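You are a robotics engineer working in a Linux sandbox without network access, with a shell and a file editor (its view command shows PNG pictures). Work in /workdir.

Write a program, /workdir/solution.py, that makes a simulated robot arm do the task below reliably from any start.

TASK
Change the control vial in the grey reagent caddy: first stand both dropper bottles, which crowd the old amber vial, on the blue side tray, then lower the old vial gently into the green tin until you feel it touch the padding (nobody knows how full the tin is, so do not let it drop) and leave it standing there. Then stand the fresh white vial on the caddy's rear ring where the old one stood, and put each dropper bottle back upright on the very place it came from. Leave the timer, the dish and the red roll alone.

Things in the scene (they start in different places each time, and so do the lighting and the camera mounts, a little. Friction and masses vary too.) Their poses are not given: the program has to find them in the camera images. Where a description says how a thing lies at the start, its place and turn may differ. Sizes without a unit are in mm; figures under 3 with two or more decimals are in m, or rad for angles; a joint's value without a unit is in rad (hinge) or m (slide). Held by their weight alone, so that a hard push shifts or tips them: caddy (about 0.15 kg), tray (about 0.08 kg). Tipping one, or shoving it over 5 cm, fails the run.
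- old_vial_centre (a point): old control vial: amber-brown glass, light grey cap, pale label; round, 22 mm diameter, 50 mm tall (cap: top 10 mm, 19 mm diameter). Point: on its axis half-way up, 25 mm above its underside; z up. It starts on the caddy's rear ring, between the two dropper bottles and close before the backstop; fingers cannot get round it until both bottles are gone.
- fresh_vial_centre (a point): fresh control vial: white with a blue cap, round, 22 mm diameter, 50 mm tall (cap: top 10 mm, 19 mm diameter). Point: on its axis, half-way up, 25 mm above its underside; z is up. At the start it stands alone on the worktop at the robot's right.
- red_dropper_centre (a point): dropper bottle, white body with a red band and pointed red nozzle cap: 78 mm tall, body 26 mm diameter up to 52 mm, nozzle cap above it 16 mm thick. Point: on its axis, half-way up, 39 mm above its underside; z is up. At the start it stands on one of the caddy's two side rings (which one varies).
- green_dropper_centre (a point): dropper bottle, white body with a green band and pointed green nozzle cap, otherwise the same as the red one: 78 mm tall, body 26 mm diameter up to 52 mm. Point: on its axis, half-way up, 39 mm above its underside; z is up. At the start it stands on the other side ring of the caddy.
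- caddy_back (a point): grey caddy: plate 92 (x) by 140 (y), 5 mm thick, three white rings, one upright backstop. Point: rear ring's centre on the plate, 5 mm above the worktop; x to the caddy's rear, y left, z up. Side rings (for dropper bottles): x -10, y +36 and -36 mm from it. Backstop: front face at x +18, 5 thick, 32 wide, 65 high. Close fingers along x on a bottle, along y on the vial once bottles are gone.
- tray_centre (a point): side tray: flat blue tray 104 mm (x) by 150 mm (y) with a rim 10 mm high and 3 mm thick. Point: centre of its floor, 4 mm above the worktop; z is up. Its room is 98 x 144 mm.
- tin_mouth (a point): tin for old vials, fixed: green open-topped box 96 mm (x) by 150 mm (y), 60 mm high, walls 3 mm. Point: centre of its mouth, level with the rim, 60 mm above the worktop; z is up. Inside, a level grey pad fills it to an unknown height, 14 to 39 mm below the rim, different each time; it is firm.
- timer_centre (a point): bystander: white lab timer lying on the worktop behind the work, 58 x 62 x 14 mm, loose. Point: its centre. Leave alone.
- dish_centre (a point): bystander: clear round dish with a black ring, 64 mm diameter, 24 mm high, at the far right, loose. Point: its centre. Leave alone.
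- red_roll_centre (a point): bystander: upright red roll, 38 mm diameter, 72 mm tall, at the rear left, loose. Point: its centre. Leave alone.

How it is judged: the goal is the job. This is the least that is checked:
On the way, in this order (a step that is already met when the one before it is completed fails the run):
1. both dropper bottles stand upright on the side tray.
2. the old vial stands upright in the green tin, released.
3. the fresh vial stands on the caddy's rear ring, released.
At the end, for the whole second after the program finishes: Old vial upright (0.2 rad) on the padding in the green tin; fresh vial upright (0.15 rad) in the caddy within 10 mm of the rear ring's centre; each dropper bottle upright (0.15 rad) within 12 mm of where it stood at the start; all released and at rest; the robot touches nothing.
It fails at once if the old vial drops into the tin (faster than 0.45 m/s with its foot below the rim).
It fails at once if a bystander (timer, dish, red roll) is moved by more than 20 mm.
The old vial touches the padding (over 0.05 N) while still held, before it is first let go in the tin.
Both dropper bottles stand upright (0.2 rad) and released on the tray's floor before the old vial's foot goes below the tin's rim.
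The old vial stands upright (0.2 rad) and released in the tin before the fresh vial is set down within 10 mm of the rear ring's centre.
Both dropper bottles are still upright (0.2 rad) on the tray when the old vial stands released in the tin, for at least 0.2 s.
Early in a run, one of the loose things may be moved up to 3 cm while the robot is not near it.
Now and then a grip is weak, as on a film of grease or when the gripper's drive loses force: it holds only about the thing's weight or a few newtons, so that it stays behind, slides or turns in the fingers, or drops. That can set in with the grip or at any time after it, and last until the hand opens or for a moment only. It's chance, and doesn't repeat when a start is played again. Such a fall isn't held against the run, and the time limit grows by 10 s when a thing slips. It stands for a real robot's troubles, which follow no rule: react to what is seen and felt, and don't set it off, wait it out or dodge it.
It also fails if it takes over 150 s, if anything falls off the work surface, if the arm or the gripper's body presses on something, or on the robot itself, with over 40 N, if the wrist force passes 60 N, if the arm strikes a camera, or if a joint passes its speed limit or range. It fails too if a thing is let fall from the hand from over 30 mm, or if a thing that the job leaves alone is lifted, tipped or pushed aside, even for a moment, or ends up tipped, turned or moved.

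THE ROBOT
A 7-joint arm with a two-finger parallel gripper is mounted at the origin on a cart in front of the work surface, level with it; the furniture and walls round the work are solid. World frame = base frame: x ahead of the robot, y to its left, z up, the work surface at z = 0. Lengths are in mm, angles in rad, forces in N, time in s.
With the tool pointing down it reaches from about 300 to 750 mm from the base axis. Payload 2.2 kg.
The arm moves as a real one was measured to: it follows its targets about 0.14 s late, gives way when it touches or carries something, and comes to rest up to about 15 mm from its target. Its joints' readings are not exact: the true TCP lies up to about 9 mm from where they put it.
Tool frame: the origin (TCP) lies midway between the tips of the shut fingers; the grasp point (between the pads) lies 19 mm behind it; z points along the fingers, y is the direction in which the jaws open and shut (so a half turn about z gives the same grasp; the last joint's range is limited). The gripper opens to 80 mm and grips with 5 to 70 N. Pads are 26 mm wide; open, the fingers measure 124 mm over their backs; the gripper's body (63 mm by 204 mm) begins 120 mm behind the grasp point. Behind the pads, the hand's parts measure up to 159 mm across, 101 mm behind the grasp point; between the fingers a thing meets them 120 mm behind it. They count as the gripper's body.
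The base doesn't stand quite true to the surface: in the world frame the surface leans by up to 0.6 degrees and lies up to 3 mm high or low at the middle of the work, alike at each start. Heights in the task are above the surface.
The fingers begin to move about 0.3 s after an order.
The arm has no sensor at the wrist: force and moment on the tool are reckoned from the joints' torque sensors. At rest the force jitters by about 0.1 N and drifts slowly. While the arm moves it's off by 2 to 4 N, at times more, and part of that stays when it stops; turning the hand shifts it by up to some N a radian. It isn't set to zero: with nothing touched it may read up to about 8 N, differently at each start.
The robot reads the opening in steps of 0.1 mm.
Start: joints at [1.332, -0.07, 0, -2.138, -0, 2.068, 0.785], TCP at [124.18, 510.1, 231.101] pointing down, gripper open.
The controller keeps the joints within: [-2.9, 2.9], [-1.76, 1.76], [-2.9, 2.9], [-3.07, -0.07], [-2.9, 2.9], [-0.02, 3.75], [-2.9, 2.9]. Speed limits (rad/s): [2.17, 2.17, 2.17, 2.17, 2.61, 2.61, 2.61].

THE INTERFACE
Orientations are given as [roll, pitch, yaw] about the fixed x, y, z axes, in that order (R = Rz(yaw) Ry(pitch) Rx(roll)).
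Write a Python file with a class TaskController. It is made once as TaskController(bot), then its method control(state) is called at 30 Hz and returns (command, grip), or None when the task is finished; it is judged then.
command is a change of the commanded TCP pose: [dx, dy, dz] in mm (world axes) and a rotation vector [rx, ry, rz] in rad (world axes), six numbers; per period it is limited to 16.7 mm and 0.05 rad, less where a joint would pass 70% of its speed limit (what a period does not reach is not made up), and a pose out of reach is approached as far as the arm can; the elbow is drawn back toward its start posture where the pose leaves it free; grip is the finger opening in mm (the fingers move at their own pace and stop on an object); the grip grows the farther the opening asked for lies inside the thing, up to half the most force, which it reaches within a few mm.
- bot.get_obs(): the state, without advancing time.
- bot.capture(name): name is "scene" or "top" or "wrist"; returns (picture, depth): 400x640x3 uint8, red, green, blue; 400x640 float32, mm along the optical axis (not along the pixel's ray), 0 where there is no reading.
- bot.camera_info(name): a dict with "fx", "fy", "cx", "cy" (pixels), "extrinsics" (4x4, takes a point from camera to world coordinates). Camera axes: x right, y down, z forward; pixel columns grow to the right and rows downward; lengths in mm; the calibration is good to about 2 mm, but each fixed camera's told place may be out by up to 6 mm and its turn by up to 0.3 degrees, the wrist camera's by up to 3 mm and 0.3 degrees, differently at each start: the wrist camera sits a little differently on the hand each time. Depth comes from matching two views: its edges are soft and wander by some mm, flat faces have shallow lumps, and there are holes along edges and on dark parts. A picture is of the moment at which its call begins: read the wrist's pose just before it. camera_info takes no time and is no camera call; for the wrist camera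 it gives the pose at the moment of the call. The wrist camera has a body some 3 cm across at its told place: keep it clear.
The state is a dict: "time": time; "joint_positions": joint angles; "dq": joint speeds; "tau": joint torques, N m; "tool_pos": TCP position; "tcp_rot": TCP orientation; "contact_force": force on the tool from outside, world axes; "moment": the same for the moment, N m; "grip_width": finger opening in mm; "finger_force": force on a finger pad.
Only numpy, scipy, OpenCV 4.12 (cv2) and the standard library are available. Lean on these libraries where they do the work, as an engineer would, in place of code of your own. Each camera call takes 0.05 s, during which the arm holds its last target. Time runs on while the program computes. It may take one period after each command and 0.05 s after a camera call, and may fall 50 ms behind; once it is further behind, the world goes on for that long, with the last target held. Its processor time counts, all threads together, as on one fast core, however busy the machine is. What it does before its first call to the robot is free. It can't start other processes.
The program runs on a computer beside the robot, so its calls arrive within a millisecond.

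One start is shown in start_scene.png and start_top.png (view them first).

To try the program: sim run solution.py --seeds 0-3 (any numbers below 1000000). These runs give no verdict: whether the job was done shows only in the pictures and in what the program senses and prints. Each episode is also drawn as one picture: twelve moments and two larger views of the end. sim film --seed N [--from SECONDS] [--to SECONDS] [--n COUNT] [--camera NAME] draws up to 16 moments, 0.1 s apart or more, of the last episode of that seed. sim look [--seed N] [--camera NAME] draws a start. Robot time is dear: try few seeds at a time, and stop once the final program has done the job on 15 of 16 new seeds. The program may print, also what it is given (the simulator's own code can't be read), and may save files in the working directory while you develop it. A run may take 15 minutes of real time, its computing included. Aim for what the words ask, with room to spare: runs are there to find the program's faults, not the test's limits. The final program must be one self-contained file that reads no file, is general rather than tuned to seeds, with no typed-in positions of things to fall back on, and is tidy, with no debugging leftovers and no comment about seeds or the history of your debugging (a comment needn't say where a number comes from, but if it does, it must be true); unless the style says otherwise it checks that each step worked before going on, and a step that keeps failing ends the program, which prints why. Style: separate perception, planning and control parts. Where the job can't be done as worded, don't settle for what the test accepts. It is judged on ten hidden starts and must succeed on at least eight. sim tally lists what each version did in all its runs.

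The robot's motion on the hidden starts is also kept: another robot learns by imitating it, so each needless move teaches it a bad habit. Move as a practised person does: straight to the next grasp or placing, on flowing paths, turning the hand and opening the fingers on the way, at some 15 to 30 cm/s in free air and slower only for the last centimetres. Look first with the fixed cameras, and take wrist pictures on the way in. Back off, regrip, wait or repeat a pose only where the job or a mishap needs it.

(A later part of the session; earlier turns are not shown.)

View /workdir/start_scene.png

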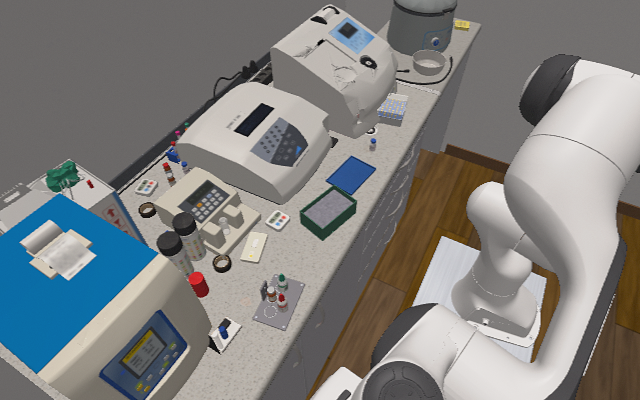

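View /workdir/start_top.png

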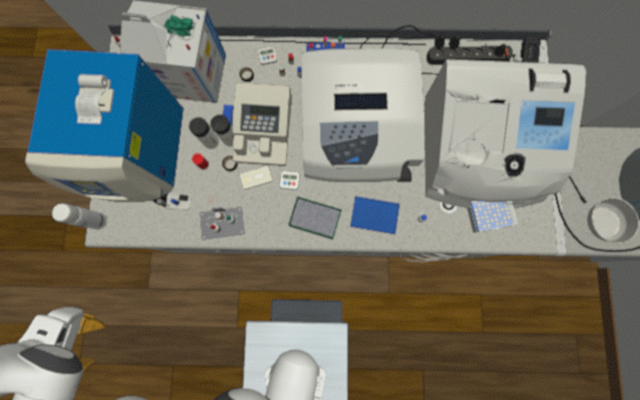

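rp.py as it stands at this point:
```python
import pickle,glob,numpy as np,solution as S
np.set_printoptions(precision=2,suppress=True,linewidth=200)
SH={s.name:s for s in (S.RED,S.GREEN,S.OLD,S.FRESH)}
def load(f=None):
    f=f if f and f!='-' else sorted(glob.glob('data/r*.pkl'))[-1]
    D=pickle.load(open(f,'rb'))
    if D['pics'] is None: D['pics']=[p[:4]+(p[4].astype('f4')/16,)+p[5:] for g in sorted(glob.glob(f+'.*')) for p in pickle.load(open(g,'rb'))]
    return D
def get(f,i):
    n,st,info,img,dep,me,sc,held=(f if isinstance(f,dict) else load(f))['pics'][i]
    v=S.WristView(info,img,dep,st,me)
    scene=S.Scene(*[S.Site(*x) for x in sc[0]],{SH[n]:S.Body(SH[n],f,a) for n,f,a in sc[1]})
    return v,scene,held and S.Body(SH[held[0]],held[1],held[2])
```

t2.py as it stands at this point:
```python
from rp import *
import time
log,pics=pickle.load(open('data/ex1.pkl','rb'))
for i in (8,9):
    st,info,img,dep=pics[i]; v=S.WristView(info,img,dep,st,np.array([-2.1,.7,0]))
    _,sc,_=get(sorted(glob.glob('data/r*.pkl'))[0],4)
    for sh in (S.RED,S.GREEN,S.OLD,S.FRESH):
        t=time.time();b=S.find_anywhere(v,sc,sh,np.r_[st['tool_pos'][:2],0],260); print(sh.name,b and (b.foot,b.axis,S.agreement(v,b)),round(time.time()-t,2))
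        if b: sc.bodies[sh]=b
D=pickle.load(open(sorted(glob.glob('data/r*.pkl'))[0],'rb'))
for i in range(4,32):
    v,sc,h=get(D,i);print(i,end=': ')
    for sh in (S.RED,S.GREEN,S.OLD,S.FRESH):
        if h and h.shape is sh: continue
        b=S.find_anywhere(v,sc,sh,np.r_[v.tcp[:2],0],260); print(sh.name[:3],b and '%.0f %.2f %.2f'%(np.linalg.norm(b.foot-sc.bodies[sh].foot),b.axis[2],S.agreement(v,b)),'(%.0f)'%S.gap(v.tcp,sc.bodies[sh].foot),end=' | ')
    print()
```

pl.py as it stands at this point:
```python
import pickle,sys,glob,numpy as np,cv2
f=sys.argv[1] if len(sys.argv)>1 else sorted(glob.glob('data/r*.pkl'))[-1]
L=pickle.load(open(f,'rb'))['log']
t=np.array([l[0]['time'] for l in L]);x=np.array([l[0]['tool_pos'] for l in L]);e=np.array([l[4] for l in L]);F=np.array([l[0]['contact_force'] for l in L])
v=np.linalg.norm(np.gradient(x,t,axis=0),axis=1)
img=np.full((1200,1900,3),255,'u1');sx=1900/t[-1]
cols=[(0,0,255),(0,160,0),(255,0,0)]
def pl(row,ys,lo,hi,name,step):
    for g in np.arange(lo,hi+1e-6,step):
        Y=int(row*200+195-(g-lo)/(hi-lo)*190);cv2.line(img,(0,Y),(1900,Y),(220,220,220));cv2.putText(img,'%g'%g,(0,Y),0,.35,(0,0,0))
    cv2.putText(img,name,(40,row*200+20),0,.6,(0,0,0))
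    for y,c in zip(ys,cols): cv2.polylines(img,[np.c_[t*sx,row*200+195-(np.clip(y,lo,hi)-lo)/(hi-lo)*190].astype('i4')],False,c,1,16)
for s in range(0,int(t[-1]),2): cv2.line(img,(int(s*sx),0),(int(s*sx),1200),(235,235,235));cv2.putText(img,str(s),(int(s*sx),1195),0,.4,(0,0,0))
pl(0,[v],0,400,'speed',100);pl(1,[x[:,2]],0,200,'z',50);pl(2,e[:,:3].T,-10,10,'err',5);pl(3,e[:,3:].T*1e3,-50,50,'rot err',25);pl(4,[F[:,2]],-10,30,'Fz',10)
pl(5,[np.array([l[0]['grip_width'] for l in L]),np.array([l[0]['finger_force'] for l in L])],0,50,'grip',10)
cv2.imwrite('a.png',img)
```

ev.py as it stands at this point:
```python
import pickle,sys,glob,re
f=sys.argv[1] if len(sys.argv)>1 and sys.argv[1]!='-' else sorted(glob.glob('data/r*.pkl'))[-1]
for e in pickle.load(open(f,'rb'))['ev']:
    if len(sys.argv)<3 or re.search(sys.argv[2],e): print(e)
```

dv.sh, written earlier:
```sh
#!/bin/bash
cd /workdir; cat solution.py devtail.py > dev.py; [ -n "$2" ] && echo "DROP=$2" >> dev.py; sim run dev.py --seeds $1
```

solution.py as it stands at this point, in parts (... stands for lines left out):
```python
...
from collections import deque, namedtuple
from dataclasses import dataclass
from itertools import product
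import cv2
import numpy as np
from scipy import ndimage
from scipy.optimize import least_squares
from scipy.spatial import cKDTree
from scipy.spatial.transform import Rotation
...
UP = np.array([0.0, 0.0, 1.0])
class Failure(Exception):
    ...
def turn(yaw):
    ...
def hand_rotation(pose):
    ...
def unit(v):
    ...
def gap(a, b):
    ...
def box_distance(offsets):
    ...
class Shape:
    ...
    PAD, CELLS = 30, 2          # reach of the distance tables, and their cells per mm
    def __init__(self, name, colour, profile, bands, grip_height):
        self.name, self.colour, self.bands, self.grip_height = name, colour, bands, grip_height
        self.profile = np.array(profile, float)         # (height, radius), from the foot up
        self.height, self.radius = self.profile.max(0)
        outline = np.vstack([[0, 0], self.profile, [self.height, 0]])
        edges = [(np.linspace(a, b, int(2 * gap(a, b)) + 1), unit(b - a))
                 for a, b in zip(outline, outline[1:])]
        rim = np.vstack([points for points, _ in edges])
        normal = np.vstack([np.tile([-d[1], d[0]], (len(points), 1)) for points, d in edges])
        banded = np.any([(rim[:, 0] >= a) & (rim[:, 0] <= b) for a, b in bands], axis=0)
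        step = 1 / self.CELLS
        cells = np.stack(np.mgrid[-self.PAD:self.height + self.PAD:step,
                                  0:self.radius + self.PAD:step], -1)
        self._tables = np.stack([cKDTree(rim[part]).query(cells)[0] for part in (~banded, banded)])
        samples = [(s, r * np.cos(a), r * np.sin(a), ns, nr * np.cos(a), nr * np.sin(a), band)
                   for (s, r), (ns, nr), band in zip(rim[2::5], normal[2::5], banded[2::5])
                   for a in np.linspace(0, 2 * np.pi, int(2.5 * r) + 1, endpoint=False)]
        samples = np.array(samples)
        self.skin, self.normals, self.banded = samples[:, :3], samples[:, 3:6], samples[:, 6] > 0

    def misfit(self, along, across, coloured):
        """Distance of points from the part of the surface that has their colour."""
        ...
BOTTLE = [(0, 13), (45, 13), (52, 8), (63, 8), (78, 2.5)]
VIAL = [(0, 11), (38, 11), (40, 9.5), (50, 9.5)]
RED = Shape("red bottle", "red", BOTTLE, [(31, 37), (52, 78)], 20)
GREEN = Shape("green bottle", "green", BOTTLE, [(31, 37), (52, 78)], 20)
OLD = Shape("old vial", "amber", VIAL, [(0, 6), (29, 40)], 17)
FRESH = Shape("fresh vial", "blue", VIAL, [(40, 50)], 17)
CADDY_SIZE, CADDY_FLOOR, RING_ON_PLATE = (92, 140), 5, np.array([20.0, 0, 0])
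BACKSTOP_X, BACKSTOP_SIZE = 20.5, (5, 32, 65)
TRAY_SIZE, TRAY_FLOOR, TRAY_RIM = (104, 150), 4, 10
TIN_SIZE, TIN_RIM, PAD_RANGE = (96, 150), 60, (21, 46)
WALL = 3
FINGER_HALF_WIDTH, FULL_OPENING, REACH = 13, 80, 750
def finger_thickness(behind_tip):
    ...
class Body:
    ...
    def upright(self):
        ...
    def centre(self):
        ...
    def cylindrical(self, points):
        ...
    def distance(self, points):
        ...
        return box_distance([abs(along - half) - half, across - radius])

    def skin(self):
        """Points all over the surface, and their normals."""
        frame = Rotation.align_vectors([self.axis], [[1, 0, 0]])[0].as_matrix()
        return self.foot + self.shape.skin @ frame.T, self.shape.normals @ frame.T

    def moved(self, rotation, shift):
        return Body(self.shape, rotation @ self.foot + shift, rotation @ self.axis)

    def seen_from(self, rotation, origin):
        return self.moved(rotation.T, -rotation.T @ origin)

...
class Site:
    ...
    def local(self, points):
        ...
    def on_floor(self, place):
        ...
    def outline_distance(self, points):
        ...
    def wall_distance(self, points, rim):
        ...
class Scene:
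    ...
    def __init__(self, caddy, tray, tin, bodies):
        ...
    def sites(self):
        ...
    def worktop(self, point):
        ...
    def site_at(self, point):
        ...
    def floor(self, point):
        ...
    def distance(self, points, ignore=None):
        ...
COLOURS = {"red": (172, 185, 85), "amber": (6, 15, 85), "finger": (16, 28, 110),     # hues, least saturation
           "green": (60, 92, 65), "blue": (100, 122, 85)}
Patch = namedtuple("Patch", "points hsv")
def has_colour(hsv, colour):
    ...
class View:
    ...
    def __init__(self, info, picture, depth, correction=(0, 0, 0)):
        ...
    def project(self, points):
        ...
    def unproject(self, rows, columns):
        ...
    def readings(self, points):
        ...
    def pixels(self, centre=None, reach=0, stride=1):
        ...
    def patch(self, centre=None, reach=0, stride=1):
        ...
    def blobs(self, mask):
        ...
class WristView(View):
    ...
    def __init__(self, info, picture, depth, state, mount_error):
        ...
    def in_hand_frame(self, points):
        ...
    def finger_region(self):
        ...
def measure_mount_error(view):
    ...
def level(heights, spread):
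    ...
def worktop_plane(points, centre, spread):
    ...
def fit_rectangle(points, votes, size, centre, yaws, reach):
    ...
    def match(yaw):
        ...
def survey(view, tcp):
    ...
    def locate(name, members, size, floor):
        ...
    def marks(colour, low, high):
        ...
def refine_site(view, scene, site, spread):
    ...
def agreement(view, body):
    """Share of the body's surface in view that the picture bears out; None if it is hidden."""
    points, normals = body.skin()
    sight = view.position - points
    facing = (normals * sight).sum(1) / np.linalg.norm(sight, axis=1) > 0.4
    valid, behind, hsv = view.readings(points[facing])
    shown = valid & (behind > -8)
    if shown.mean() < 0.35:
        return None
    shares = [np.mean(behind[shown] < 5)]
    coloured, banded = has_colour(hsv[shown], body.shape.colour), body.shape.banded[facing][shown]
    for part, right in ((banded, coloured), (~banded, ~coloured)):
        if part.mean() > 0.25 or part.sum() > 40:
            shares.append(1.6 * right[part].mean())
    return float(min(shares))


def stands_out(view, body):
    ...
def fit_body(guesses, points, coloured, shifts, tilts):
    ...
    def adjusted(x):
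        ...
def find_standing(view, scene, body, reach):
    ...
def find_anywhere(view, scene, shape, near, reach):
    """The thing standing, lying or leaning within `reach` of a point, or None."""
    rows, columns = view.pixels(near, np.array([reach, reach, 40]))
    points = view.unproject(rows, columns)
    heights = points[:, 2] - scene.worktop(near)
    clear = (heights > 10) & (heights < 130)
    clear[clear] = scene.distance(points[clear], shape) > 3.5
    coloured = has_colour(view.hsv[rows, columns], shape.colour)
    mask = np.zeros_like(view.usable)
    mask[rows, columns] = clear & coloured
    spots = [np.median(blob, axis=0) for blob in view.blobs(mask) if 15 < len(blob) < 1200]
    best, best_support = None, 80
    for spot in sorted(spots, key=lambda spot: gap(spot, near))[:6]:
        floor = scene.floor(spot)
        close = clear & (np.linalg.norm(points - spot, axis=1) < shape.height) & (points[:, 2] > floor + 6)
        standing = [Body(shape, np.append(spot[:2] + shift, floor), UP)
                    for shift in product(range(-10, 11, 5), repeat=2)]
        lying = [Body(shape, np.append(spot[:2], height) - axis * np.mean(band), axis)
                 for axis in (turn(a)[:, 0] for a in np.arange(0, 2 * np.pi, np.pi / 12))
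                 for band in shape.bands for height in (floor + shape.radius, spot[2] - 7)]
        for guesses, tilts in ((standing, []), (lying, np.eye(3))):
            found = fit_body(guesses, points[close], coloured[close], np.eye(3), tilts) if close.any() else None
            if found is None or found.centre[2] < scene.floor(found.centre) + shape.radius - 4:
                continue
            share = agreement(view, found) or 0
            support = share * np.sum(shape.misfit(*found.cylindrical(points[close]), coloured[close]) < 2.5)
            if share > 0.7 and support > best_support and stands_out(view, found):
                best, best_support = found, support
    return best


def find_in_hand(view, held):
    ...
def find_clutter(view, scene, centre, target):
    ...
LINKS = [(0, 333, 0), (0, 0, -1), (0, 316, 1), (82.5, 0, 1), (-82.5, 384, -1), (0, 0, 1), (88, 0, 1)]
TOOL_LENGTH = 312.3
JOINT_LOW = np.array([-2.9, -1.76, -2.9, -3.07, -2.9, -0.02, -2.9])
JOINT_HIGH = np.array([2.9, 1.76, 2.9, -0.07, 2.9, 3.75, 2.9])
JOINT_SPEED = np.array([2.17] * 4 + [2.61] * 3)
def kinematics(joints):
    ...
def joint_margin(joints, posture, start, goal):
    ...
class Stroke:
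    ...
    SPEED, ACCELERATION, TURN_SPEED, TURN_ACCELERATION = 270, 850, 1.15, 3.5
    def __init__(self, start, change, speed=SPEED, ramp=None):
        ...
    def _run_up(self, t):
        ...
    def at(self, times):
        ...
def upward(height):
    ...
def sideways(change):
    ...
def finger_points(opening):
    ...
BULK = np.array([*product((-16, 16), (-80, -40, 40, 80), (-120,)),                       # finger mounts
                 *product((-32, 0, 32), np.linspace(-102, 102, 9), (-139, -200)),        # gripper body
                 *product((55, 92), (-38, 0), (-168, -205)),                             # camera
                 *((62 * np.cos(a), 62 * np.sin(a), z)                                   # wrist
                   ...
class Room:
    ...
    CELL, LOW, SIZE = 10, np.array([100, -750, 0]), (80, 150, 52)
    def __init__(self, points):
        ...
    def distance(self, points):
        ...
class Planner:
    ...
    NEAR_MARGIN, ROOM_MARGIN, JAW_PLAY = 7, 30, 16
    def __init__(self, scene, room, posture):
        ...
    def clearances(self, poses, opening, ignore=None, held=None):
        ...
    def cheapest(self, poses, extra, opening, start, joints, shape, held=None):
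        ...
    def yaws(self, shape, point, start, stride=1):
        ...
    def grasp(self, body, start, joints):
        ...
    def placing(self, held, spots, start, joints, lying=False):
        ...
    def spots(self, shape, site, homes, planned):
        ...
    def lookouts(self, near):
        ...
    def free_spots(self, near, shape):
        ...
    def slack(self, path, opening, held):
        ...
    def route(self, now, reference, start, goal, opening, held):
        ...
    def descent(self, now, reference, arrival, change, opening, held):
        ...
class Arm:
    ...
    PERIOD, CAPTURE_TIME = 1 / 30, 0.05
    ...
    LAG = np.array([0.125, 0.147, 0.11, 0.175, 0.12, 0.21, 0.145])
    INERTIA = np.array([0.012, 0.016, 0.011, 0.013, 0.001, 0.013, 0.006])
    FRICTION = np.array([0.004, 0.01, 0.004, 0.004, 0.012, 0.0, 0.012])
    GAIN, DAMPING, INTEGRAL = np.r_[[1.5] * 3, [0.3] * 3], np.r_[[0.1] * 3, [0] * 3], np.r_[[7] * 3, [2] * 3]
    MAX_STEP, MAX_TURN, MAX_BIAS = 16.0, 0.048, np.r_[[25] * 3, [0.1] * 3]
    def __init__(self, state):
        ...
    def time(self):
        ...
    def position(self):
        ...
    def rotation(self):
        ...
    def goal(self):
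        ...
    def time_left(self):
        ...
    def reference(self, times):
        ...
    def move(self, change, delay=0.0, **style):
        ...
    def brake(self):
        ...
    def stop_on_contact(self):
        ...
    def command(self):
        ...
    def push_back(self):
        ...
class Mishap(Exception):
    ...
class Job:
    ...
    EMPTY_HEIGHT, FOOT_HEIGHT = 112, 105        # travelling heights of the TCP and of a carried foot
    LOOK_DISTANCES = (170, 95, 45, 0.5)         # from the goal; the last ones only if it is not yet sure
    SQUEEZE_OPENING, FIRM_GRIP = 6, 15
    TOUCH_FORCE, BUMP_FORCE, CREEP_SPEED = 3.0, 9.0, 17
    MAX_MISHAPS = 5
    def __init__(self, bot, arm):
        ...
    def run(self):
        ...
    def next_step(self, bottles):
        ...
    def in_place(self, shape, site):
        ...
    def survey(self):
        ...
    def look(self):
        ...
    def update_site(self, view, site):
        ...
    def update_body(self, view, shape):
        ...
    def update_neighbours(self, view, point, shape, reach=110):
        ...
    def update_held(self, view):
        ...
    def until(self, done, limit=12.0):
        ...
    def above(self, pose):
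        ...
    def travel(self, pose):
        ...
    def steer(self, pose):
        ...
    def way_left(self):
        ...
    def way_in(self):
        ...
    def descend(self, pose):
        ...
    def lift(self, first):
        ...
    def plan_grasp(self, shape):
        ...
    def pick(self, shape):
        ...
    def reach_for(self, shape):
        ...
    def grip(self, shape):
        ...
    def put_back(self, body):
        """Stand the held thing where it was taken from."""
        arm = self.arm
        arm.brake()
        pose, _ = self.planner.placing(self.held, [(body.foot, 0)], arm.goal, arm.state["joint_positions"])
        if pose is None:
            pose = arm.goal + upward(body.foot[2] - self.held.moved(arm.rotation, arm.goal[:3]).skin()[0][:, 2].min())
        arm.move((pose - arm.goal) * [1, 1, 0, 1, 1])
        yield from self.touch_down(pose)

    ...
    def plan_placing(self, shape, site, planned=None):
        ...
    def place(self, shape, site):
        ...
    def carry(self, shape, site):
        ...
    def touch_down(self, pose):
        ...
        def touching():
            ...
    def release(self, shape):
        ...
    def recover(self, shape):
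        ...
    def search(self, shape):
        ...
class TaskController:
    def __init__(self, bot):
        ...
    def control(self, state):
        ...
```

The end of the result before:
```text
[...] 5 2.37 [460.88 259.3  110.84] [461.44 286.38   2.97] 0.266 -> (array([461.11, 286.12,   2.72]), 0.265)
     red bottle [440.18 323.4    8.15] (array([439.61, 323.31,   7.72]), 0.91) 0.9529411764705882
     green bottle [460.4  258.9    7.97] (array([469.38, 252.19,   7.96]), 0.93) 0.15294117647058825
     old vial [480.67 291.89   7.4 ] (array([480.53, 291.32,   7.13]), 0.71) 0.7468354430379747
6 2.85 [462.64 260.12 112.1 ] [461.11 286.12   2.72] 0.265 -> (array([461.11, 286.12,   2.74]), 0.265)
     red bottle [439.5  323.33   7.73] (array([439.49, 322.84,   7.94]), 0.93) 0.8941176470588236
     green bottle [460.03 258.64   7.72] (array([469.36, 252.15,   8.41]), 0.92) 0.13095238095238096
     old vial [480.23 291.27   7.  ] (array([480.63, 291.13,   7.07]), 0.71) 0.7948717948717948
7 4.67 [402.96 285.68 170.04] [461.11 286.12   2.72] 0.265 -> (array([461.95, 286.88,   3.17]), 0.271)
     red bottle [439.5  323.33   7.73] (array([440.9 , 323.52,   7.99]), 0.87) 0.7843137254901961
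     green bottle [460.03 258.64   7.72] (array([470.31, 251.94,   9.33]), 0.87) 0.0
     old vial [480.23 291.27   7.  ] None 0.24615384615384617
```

```bash
cd /workdir; cat > t5.py <<'E'
from rp import *
D=load('data/r30217338.pkl');v,sc,h=get(D,7)
b=S.Body(S.OLD,np.array([481.5,292,7.5]),S.UP)
p,hsv=v.patch(b.centre,20);s,r=b.cylindrical(p)
for k in range(0,15): m=(r>=k)&(r<k+1); print(k,np.percentile(s[m],[5,50,95]) if m.any() else 0,S.has_colour(hsv[m],'amber').mean())
orig=S.agreement
def ag(v,b): r=orig(v,b); print('ag',b.foot,r); return r
S.agreement=ag;S.find_standing(v,sc,sc.bodies[S.OLD],45)
for f,i,sh in (('data/r30217338.pkl',7,S.OLD),('data/r29782841.pkl',26,S.FRESH)):
    v,sc,h=get(f,i); b=S.find_standing(v,sc,sc.bodies[sh],45) or b
    P,N=b.skin(); si=v.position-P; fa=(N*si).sum(1)/np.linalg.norm(si,axis=1)>.4
    va,be,hs=v.readings(P[fa]); s,r=b.cylindrical(P[fa])
    for k in np.unique(np.c_[s,r].round(1),axis=0): m=(abs(s-k[0])<.1)&(abs(r-k[1])<.1); print(k,m.sum(),np.percentile(be[m],[10,50,90]),S.has_colour(hs[m],sh.colour).mean())
E
python3 t5.py
```

```text
0 [49.44 50.66 51.22] 0.0
1 [48.92 50.37 51.36] 0.0
2 [49.49 50.26 51.24] 0.0
3 [49.03 50.52 51.67] 0.0
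4 [48.76 50.23 51.38] 0.0
5 [48.93 50.16 50.91] 0.0
6 [49.09 49.9  51.24] 0.0
7 [48.48 49.68 51.06] 0.0
8 [43.89 47.69 49.6 ] 0.0
9 [34.99 41.22 45.94] 0.2916666666666667
10 [21.08 29.83 36.57] 0.25
11 [ 6.79 14.73 26.39] 0.02702702702702703
12 [ 1.35  7.7  17.34] 0.0
13 [ 1.    2.06 10.43] 0.0
14 [-0.13  1.41  3.73] 0.0
ag [481.37 291.36   7.46] 0.49230769230769234
ag [481.37 291.36   7.46] 0.49230769230769234
[38.8 10.4] 27 [-2.87  7.86 18.95] 0.25925925925925924
[50.  2.] 6 [-1.15 -0.25  0.45] 0.0
[50.   4.5] 12 [-1.47  0.14  1.  ] 0.0
[50.  7.] 18 [-1.1   0.1   0.88] 0.0
[50.   9.5] 24 [ 3.36 12.81 27.92] 0.375
ag [ 477.97 -216.28    5.08] 0.6705882352941176
[38.8 10.4] 27 [-2.81  5.29 22.58] 0.37037037037037035
[50.  2.] 6 [-0.69 -0.45  0.55] 1.0
[50.   4.5] 12 [-0.97 -0.13  0.84] 1.0
[50.  7.] 18 [-1.16  0.09  3.97] 1.0
[50.   9.5] 24 [-0.11 12.4  48.17] 0.4583333333333333
```

```bash
cd /workdir; python3 - <<'E'
exec(open('ed.py').read())
rep('''    facing = (normals * sight).sum(1) / np.linalg.norm(sight, axis=1) > 0.4
''','''    facing = ((normals * sight).sum(1) / np.linalg.norm(sight, axis=1) > 0.4) & ~body.shape.edge
''')
rep('''samples[:, 6] > 0
''','''samples[:, 6] > 0
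        # Depth is not to be trusted at the edges of end faces and shoulders.
        self.edge = (abs(self.normals[:, 0]) > 0.4) & (np.hypot(*self.skin[:, 1:].T) > self.radius - 3)
''')
rep('''            if found is None or found.centre[2] < scene.floor(found.centre) + shape.radius - 4:
                continue
''','''            if found is None or not -5 < min(p[2] - scene.floor(p) for p in found.lowest_points()) < 7:
                continue
''')
rep('''    def moved(self''','''    def lowest_points(self):
        """The lowest point of the body's rim at its foot and at its shoulder."""
        down = self.axis * self.axis[2] - UP
        return [self.foot + self.axis * along + down / max(np.linalg.norm(down), 1e-6) * self.shape.radius
                for along in self.shape.profile[:2, 0]]

    def moved(self''')
rep("self.held.moved(arm.rotation, arm.goal[:3]).skin()[0][:, 2].min())","self.held.moved(arm.rotation, arm.goal[:3]).skin()[0][:, 2].min())")
save()
E
python3 t2.py | cut -c1-130 | grep -n "fre"; ./dv.sh 1; python3 pl.py; python3 ev.py - 'grasp|placing|route|descent|stop_on|NONE|None'
```

View /workdir/a.png

```text
4:fresh vial (array([ 534.07, -335.23,    0.62]), array([0., 0., 1.]), 1.0) 0.06
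8:fresh vial (array([ 534.2 , -334.99,    0.66]), array([0., 0., 1.]), 1.0) 0.06
9:4: red None (109) | old 2 1.00 0.99 (137) | fre None (267) | 
10:5: red 4 1.00 0.98 (211) | old None (241) | fre None (366) | 
11:6: red None (301) | gre 1 1.00 0.96 (3) | old None (333) | fre None (450) | 
12:7: red 2 1.00 0.97 (122) | gre None (179) | old 2 1.00 0.98 (154) | fre None (275) | 
13:8: red 1 1.00 0.93 (36) | gre None (265) | old 1 1.00 0.98 (68) | fre None (194) | 
14:9: gre None (190) | old 1 1.00 0.97 (143) | fre None (266) | 
15:10: gre 1 1.00 1.00 (94) | old None (240) | fre None (363) | 
16:11: red 1 1.00 0.96 (3) | gre 0 1.00 1.00 (63) | old None (270) | fre None (391) | 
17:12: red 2 1.00 0.99 (167) | gre 1 1.00 0.99 (230) | old 2 1.00 1.00 (103) | fre 7 1.00 0.98 (234) | 
18:13: red 2 1.00 0.99 (239) | gre 2 1.00 1.00 (302) | old 1 1.00 1.00 (29) | fre 7 1.00 1.00 (169) | 
19:14: red 2 1.00 0.97 (103) | gre 2 1.00 0.96 (46) | fre 726 1.00 0.87 (494) | 
20:15: red 3 1.00 0.98 (186) | gre 3 1.00 1.00 (125) | fre None (576) | 
21:16: red 3 1.00 1.00 (218) | gre 3 1.00 0.99 (156) | old 2 1.00 1.00 (5) | fre None (607) | 
22:17: red 3 1.00 0.98 (260) | gre 2 1.00 1.00 (319) | old None (476) | fre 8 1.00 1.00 (131) | 
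23:18: red None (393) | gre None (453) | old None (609) | fre 2 1.00 0.97 (7) | 
26:21: red 3 1.00 1.00 (278) | gre None (340) | old None (496) | fre 0 1.00 1.00 (4) | 
27:22: red 1 1.00 1.00 (63) | gre 1 1.00 0.99 (124) | old 3 1.00 0.99 (280) | fre 3 1.00 1.00 (215) | 
28:23: red 1 1.00 1.00 (28) | gre 1 1.00 1.00 (37) | old 2 1.00 1.00 (193) | fre None (303) | 
29:24: red 2 1.00 0.99 (203) | old None (422) | fre None (76) | 
30:25: red None (270) | old None (488) | fre 0 1.00 1.00 (24) | 
31:26: red None (310) | gre 0 1.00 0.98 (4) | old None (528) | fre 1 1.00 1.00 (38) | 
32:27: red 2 1.00 1.00 (122) | gre 3 1.00 0.99 (190) | old None (340) | fre None (156) | 
33:28: red 1 1.00 1.00 (34) | gre None (278) | old None (252) | fre None (244) | 
34:29: gre 3 1.00 1.00 (201) | old None (330) | fre 2 1.00 0.96 (166) | 
35:30: gre None (103) | old None (428) | fre None (67) | 
36:31: red 1 1.00 0.96 (3) | gre 3 1.00 0.98 (77) | old None (457) | fre 3 1.00 1.00 (38) | 
seed 1: ran (40.53 s, 0.24 s of it while the program computed)
  peaks (forces smoothed over 0.04 s; joint_speed as a share of its limit): {'wrist_N': 7.72, 'joint_speed': 0.64}
  printed:
    done after 39.1 s: everything stands in its place
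    /workdir/data/r30497737.pkl
seed 1 drawn, picture: /workdir/pics/film_25_1.png
1 run
0.27 grasp 10ms [461.5 259.1  25. ] yaw 1.44 pitch 0.00 room 9.7
0.27 route 0ms n=1 delay 0.00 T 2.12 
1.53 find_standing #2 4ms green bottle NONE
1.62 grasp 11ms [461.5 259.1  28.2] yaw 1.58 pitch 0.00 room 9.8
1.85 find_standing #3 7ms green bottle NONE
1.93 grasp 7ms [461.2 257.9  28.1] yaw 1.58 pitch 0.00 room 9.8
2.12 grasp 11ms [469.1 252.4  28.2] yaw 1.71 pitch 0.00 room 10.6
2.67 grasp 11ms [469.  252.4  27.7] yaw 1.72 pitch 0.00 room 10.4
2.67 descent 4ms delay 0.00 before arrival 0.34
4.17 placing 7ms [447.3 -13.9  24.8] yaw 1.72 pitch -0.00 room 28.8
4.17 route 3ms n=1 delay 0.00 T 1.49 
4.82 refine_site #7 34ms ((104, 150), None)
4.82 placing 7ms [447.3 -13.9  24.8] yaw 1.72 pitch -0.00 room 28.8
5.10 refine_site #8 31ms ((104, 150), None)
5.10 placing 6ms [447.3 -13.9  24.8] yaw 1.72 pitch -0.00 room 28.8
5.28 placing 7ms [446.2 -45.   25.8] yaw 1.72 pitch -0.00 room 29.2
5.73 placing 7ms [445.2 -45.2  25.4] yaw 1.72 pitch -0.00 room 29.1
5.73 descent 4ms delay 0.00 before arrival 0.34
6.72 stop_on_contact 0ms pos [443.8 -45.9  25.4] push 11.1
7.52 grasp 11ms [439.5 323.1  27.6] yaw 1.85 pitch 0.00 room 14.3
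7.52 route 3ms n=1 delay 0.00 T 1.86 
8.65 grasp 11ms [439.5 322.8  27.6] yaw 1.84 pitch 0.00 room 13.4
8.90 grasp 7ms [440.  323.2  27.6] yaw 1.84 pitch 0.00 room 14.3
8.90 descent 4ms delay 0.00 before arrival 0.48
10.40 placing 7ms [444.   18.1  24.4] yaw 1.84 pitch 0.00 room 26.0
10.40 route 3ms n=1 delay 0.00 T 1.63 
11.22 refine_site #15 19ms ((104, 150), None)
11.30 find_standing #15 0ms green bottle NONE
11.30 placing 7ms [444.   18.1  24.4] yaw 1.84 pitch 0.00 room 26.0
11.47 refine_site #16 19ms ((104, 150), None)
11.55 find_standing #16 0ms green bottle NONE
11.55 placing 7ms [444.   18.1  24.4] yaw 1.84 pitch 0.00 room 26.0
11.73 find_standing #17 0ms green bottle NONE
11.73 placing 7ms [445.1  18.1  25.3] yaw 1.84 pitch 0.00 room 26.0
11.73 descent 3ms delay 0.00 before arrival 0.34
12.73 stop_on_contact 0ms pos [443.   17.7  24.5] push 10.4
13.53 grasp 8ms [480.8 291.5  24.1] yaw 0.27 pitch 0.00 room 5.7
13.53 route 4ms n=1 delay 0.00 T 1.88 
14.52 grasp 11ms [479.6 291.6  23.5] yaw 0.26 pitch 0.00 room 5.7
14.83 grasp 11ms [479.4 291.7  23.8] yaw 0.26 pitch 0.00 room 6.1
14.83 descent 0ms delay 0.01 before arrival 0.57
16.32 placing 6ms [ 512.9 -224.1   49.9] yaw 0.26 pitch 0.00 room 22.9
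16.32 route 4ms n=1 delay 0.00 T 2.41 
17.90 placing 4ms [ 517.7 -236.9   50.5] yaw 0.26 pitch 0.00 room 23.9
18.18 placing 3ms [ 516.5 -237.8   50.3] yaw 0.26 pitch 0.00 room 23.8
18.18 descent 4ms delay 0.10 before arrival 0.44
19.30 stop_on_contact 0ms pos [ 518.2 -237.4   48.4] push 5.1
20.07 grasp 11ms [ 460.6 -424.7   17. ] yaw 0.26 pitch 0.00 room 36.7
20.07 route 3ms n=1 delay 0.00 T 1.22 
20.75 find_standing #27 12ms fresh vial NONE
20.75 grasp 11ms [ 460.6 -424.7   17. ] yaw 0.26 pitch 0.00 room 36.7
20.93 find_standing #28 13ms fresh vial NONE
20.93 grasp 7ms [ 460.6 -424.7   17. ] yaw 0.26 pitch 0.00 room 36.7
21.25 grasp 15ms [ 462.8 -442.2   16.8] yaw 0.26 pitch 0.00 room 32.7
21.25 descent 3ms delay 0.00 before arrival 0.36
22.80 placing 4ms [481.1 291.5  25.3] yaw 0.26 pitch -0.00 room 4.1
22.80 route 3ms n=1 delay 0.00 T 3.22 
25.20 placing 3ms [480.7 291.   24.7] yaw 0.27 pitch -0.00 room 4.1
25.45 placing 3ms [481.4 291.3  25.1] yaw 0.26 pitch -0.00 room 4.1
25.45 descent 0ms delay 0.00 before arrival 0.57
26.47 stop_on_contact 0ms pos [482.2 290.9  25.2] push 5.9
27.23 grasp 11ms [445.1 -46.3  25.7] yaw 0.26 pitch 0.00 room 11.5
27.23 route 3ms n=1 delay 0.00 T 1.76 
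28.23 find_standing #37 13ms red bottle NONE
28.23 grasp 11ms [446.  -45.7  25.4] yaw 0.26 pitch 0.00 room 10.6
28.52 grasp 11ms [445.4 -46.   25.7] yaw 0.26 pitch 0.00 room 10.7
28.52 descent 4ms delay 0.00 before arrival 0.47
30.02 placing 3ms [468.2 252.3  27.8] yaw 1.70 pitch -0.00 room 10.4
30.02 route 3ms n=1 delay 0.00 T 1.77 
31.05 placing 3ms [468.1 252.9  27.3] yaw 1.71 pitch -0.00 room 10.4
31.33 placing 3ms [468.4 252.2  27.7] yaw 1.71 pitch -0.00 room 10.4
31.33 descent 3ms delay 0.00 before arrival 0.45
32.30 stop_on_contact 0ms pos [467.1 250.9  29.2] push 7.6
33.07 grasp 7ms [444.4  18.1  25.3] yaw 1.71 pitch 0.00 room 27.1
33.07 route 3ms n=1 delay 0.00 T 1.37 
33.62 refine_site #43 15ms ((104, 150), None)
33.62 find_standing #43 4ms red bottle NONE
33.62 grasp 7ms [444.4  18.1  25.3] yaw 1.71 pitch 0.00 room 27.1
33.90 find_standing #44 7ms red bottle NONE
33.90 grasp 11ms [445.6  19.2  25.7] yaw 1.71 pitch 0.00 room 27.0
34.08 grasp 11ms [443.9  18.5  25.6] yaw 1.71 pitch 0.00 room 26.7
34.08 descent 3ms delay 0.00 before arrival 0.35
35.60 placing 3ms [439.4 323.1  27.8] yaw 1.84 pitch 0.00 room 15.3
35.60 route 4ms n=1 delay 0.00 T 1.63 
36.50 placing 3ms [439.4 323.6  27.8] yaw 1.84 pitch 0.00 room 15.3
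36.75 placing 3ms [440.1 322.9  28.3] yaw 1.84 pitch 0.00 room 15.3
36.75 descent 3ms delay 0.00 before arrival 0.48
37.75 stop_on_contact 0ms pos [439.4 321.8  28.9] push 14.5
39.08 find_standing #50 8ms fresh vial NONE
```

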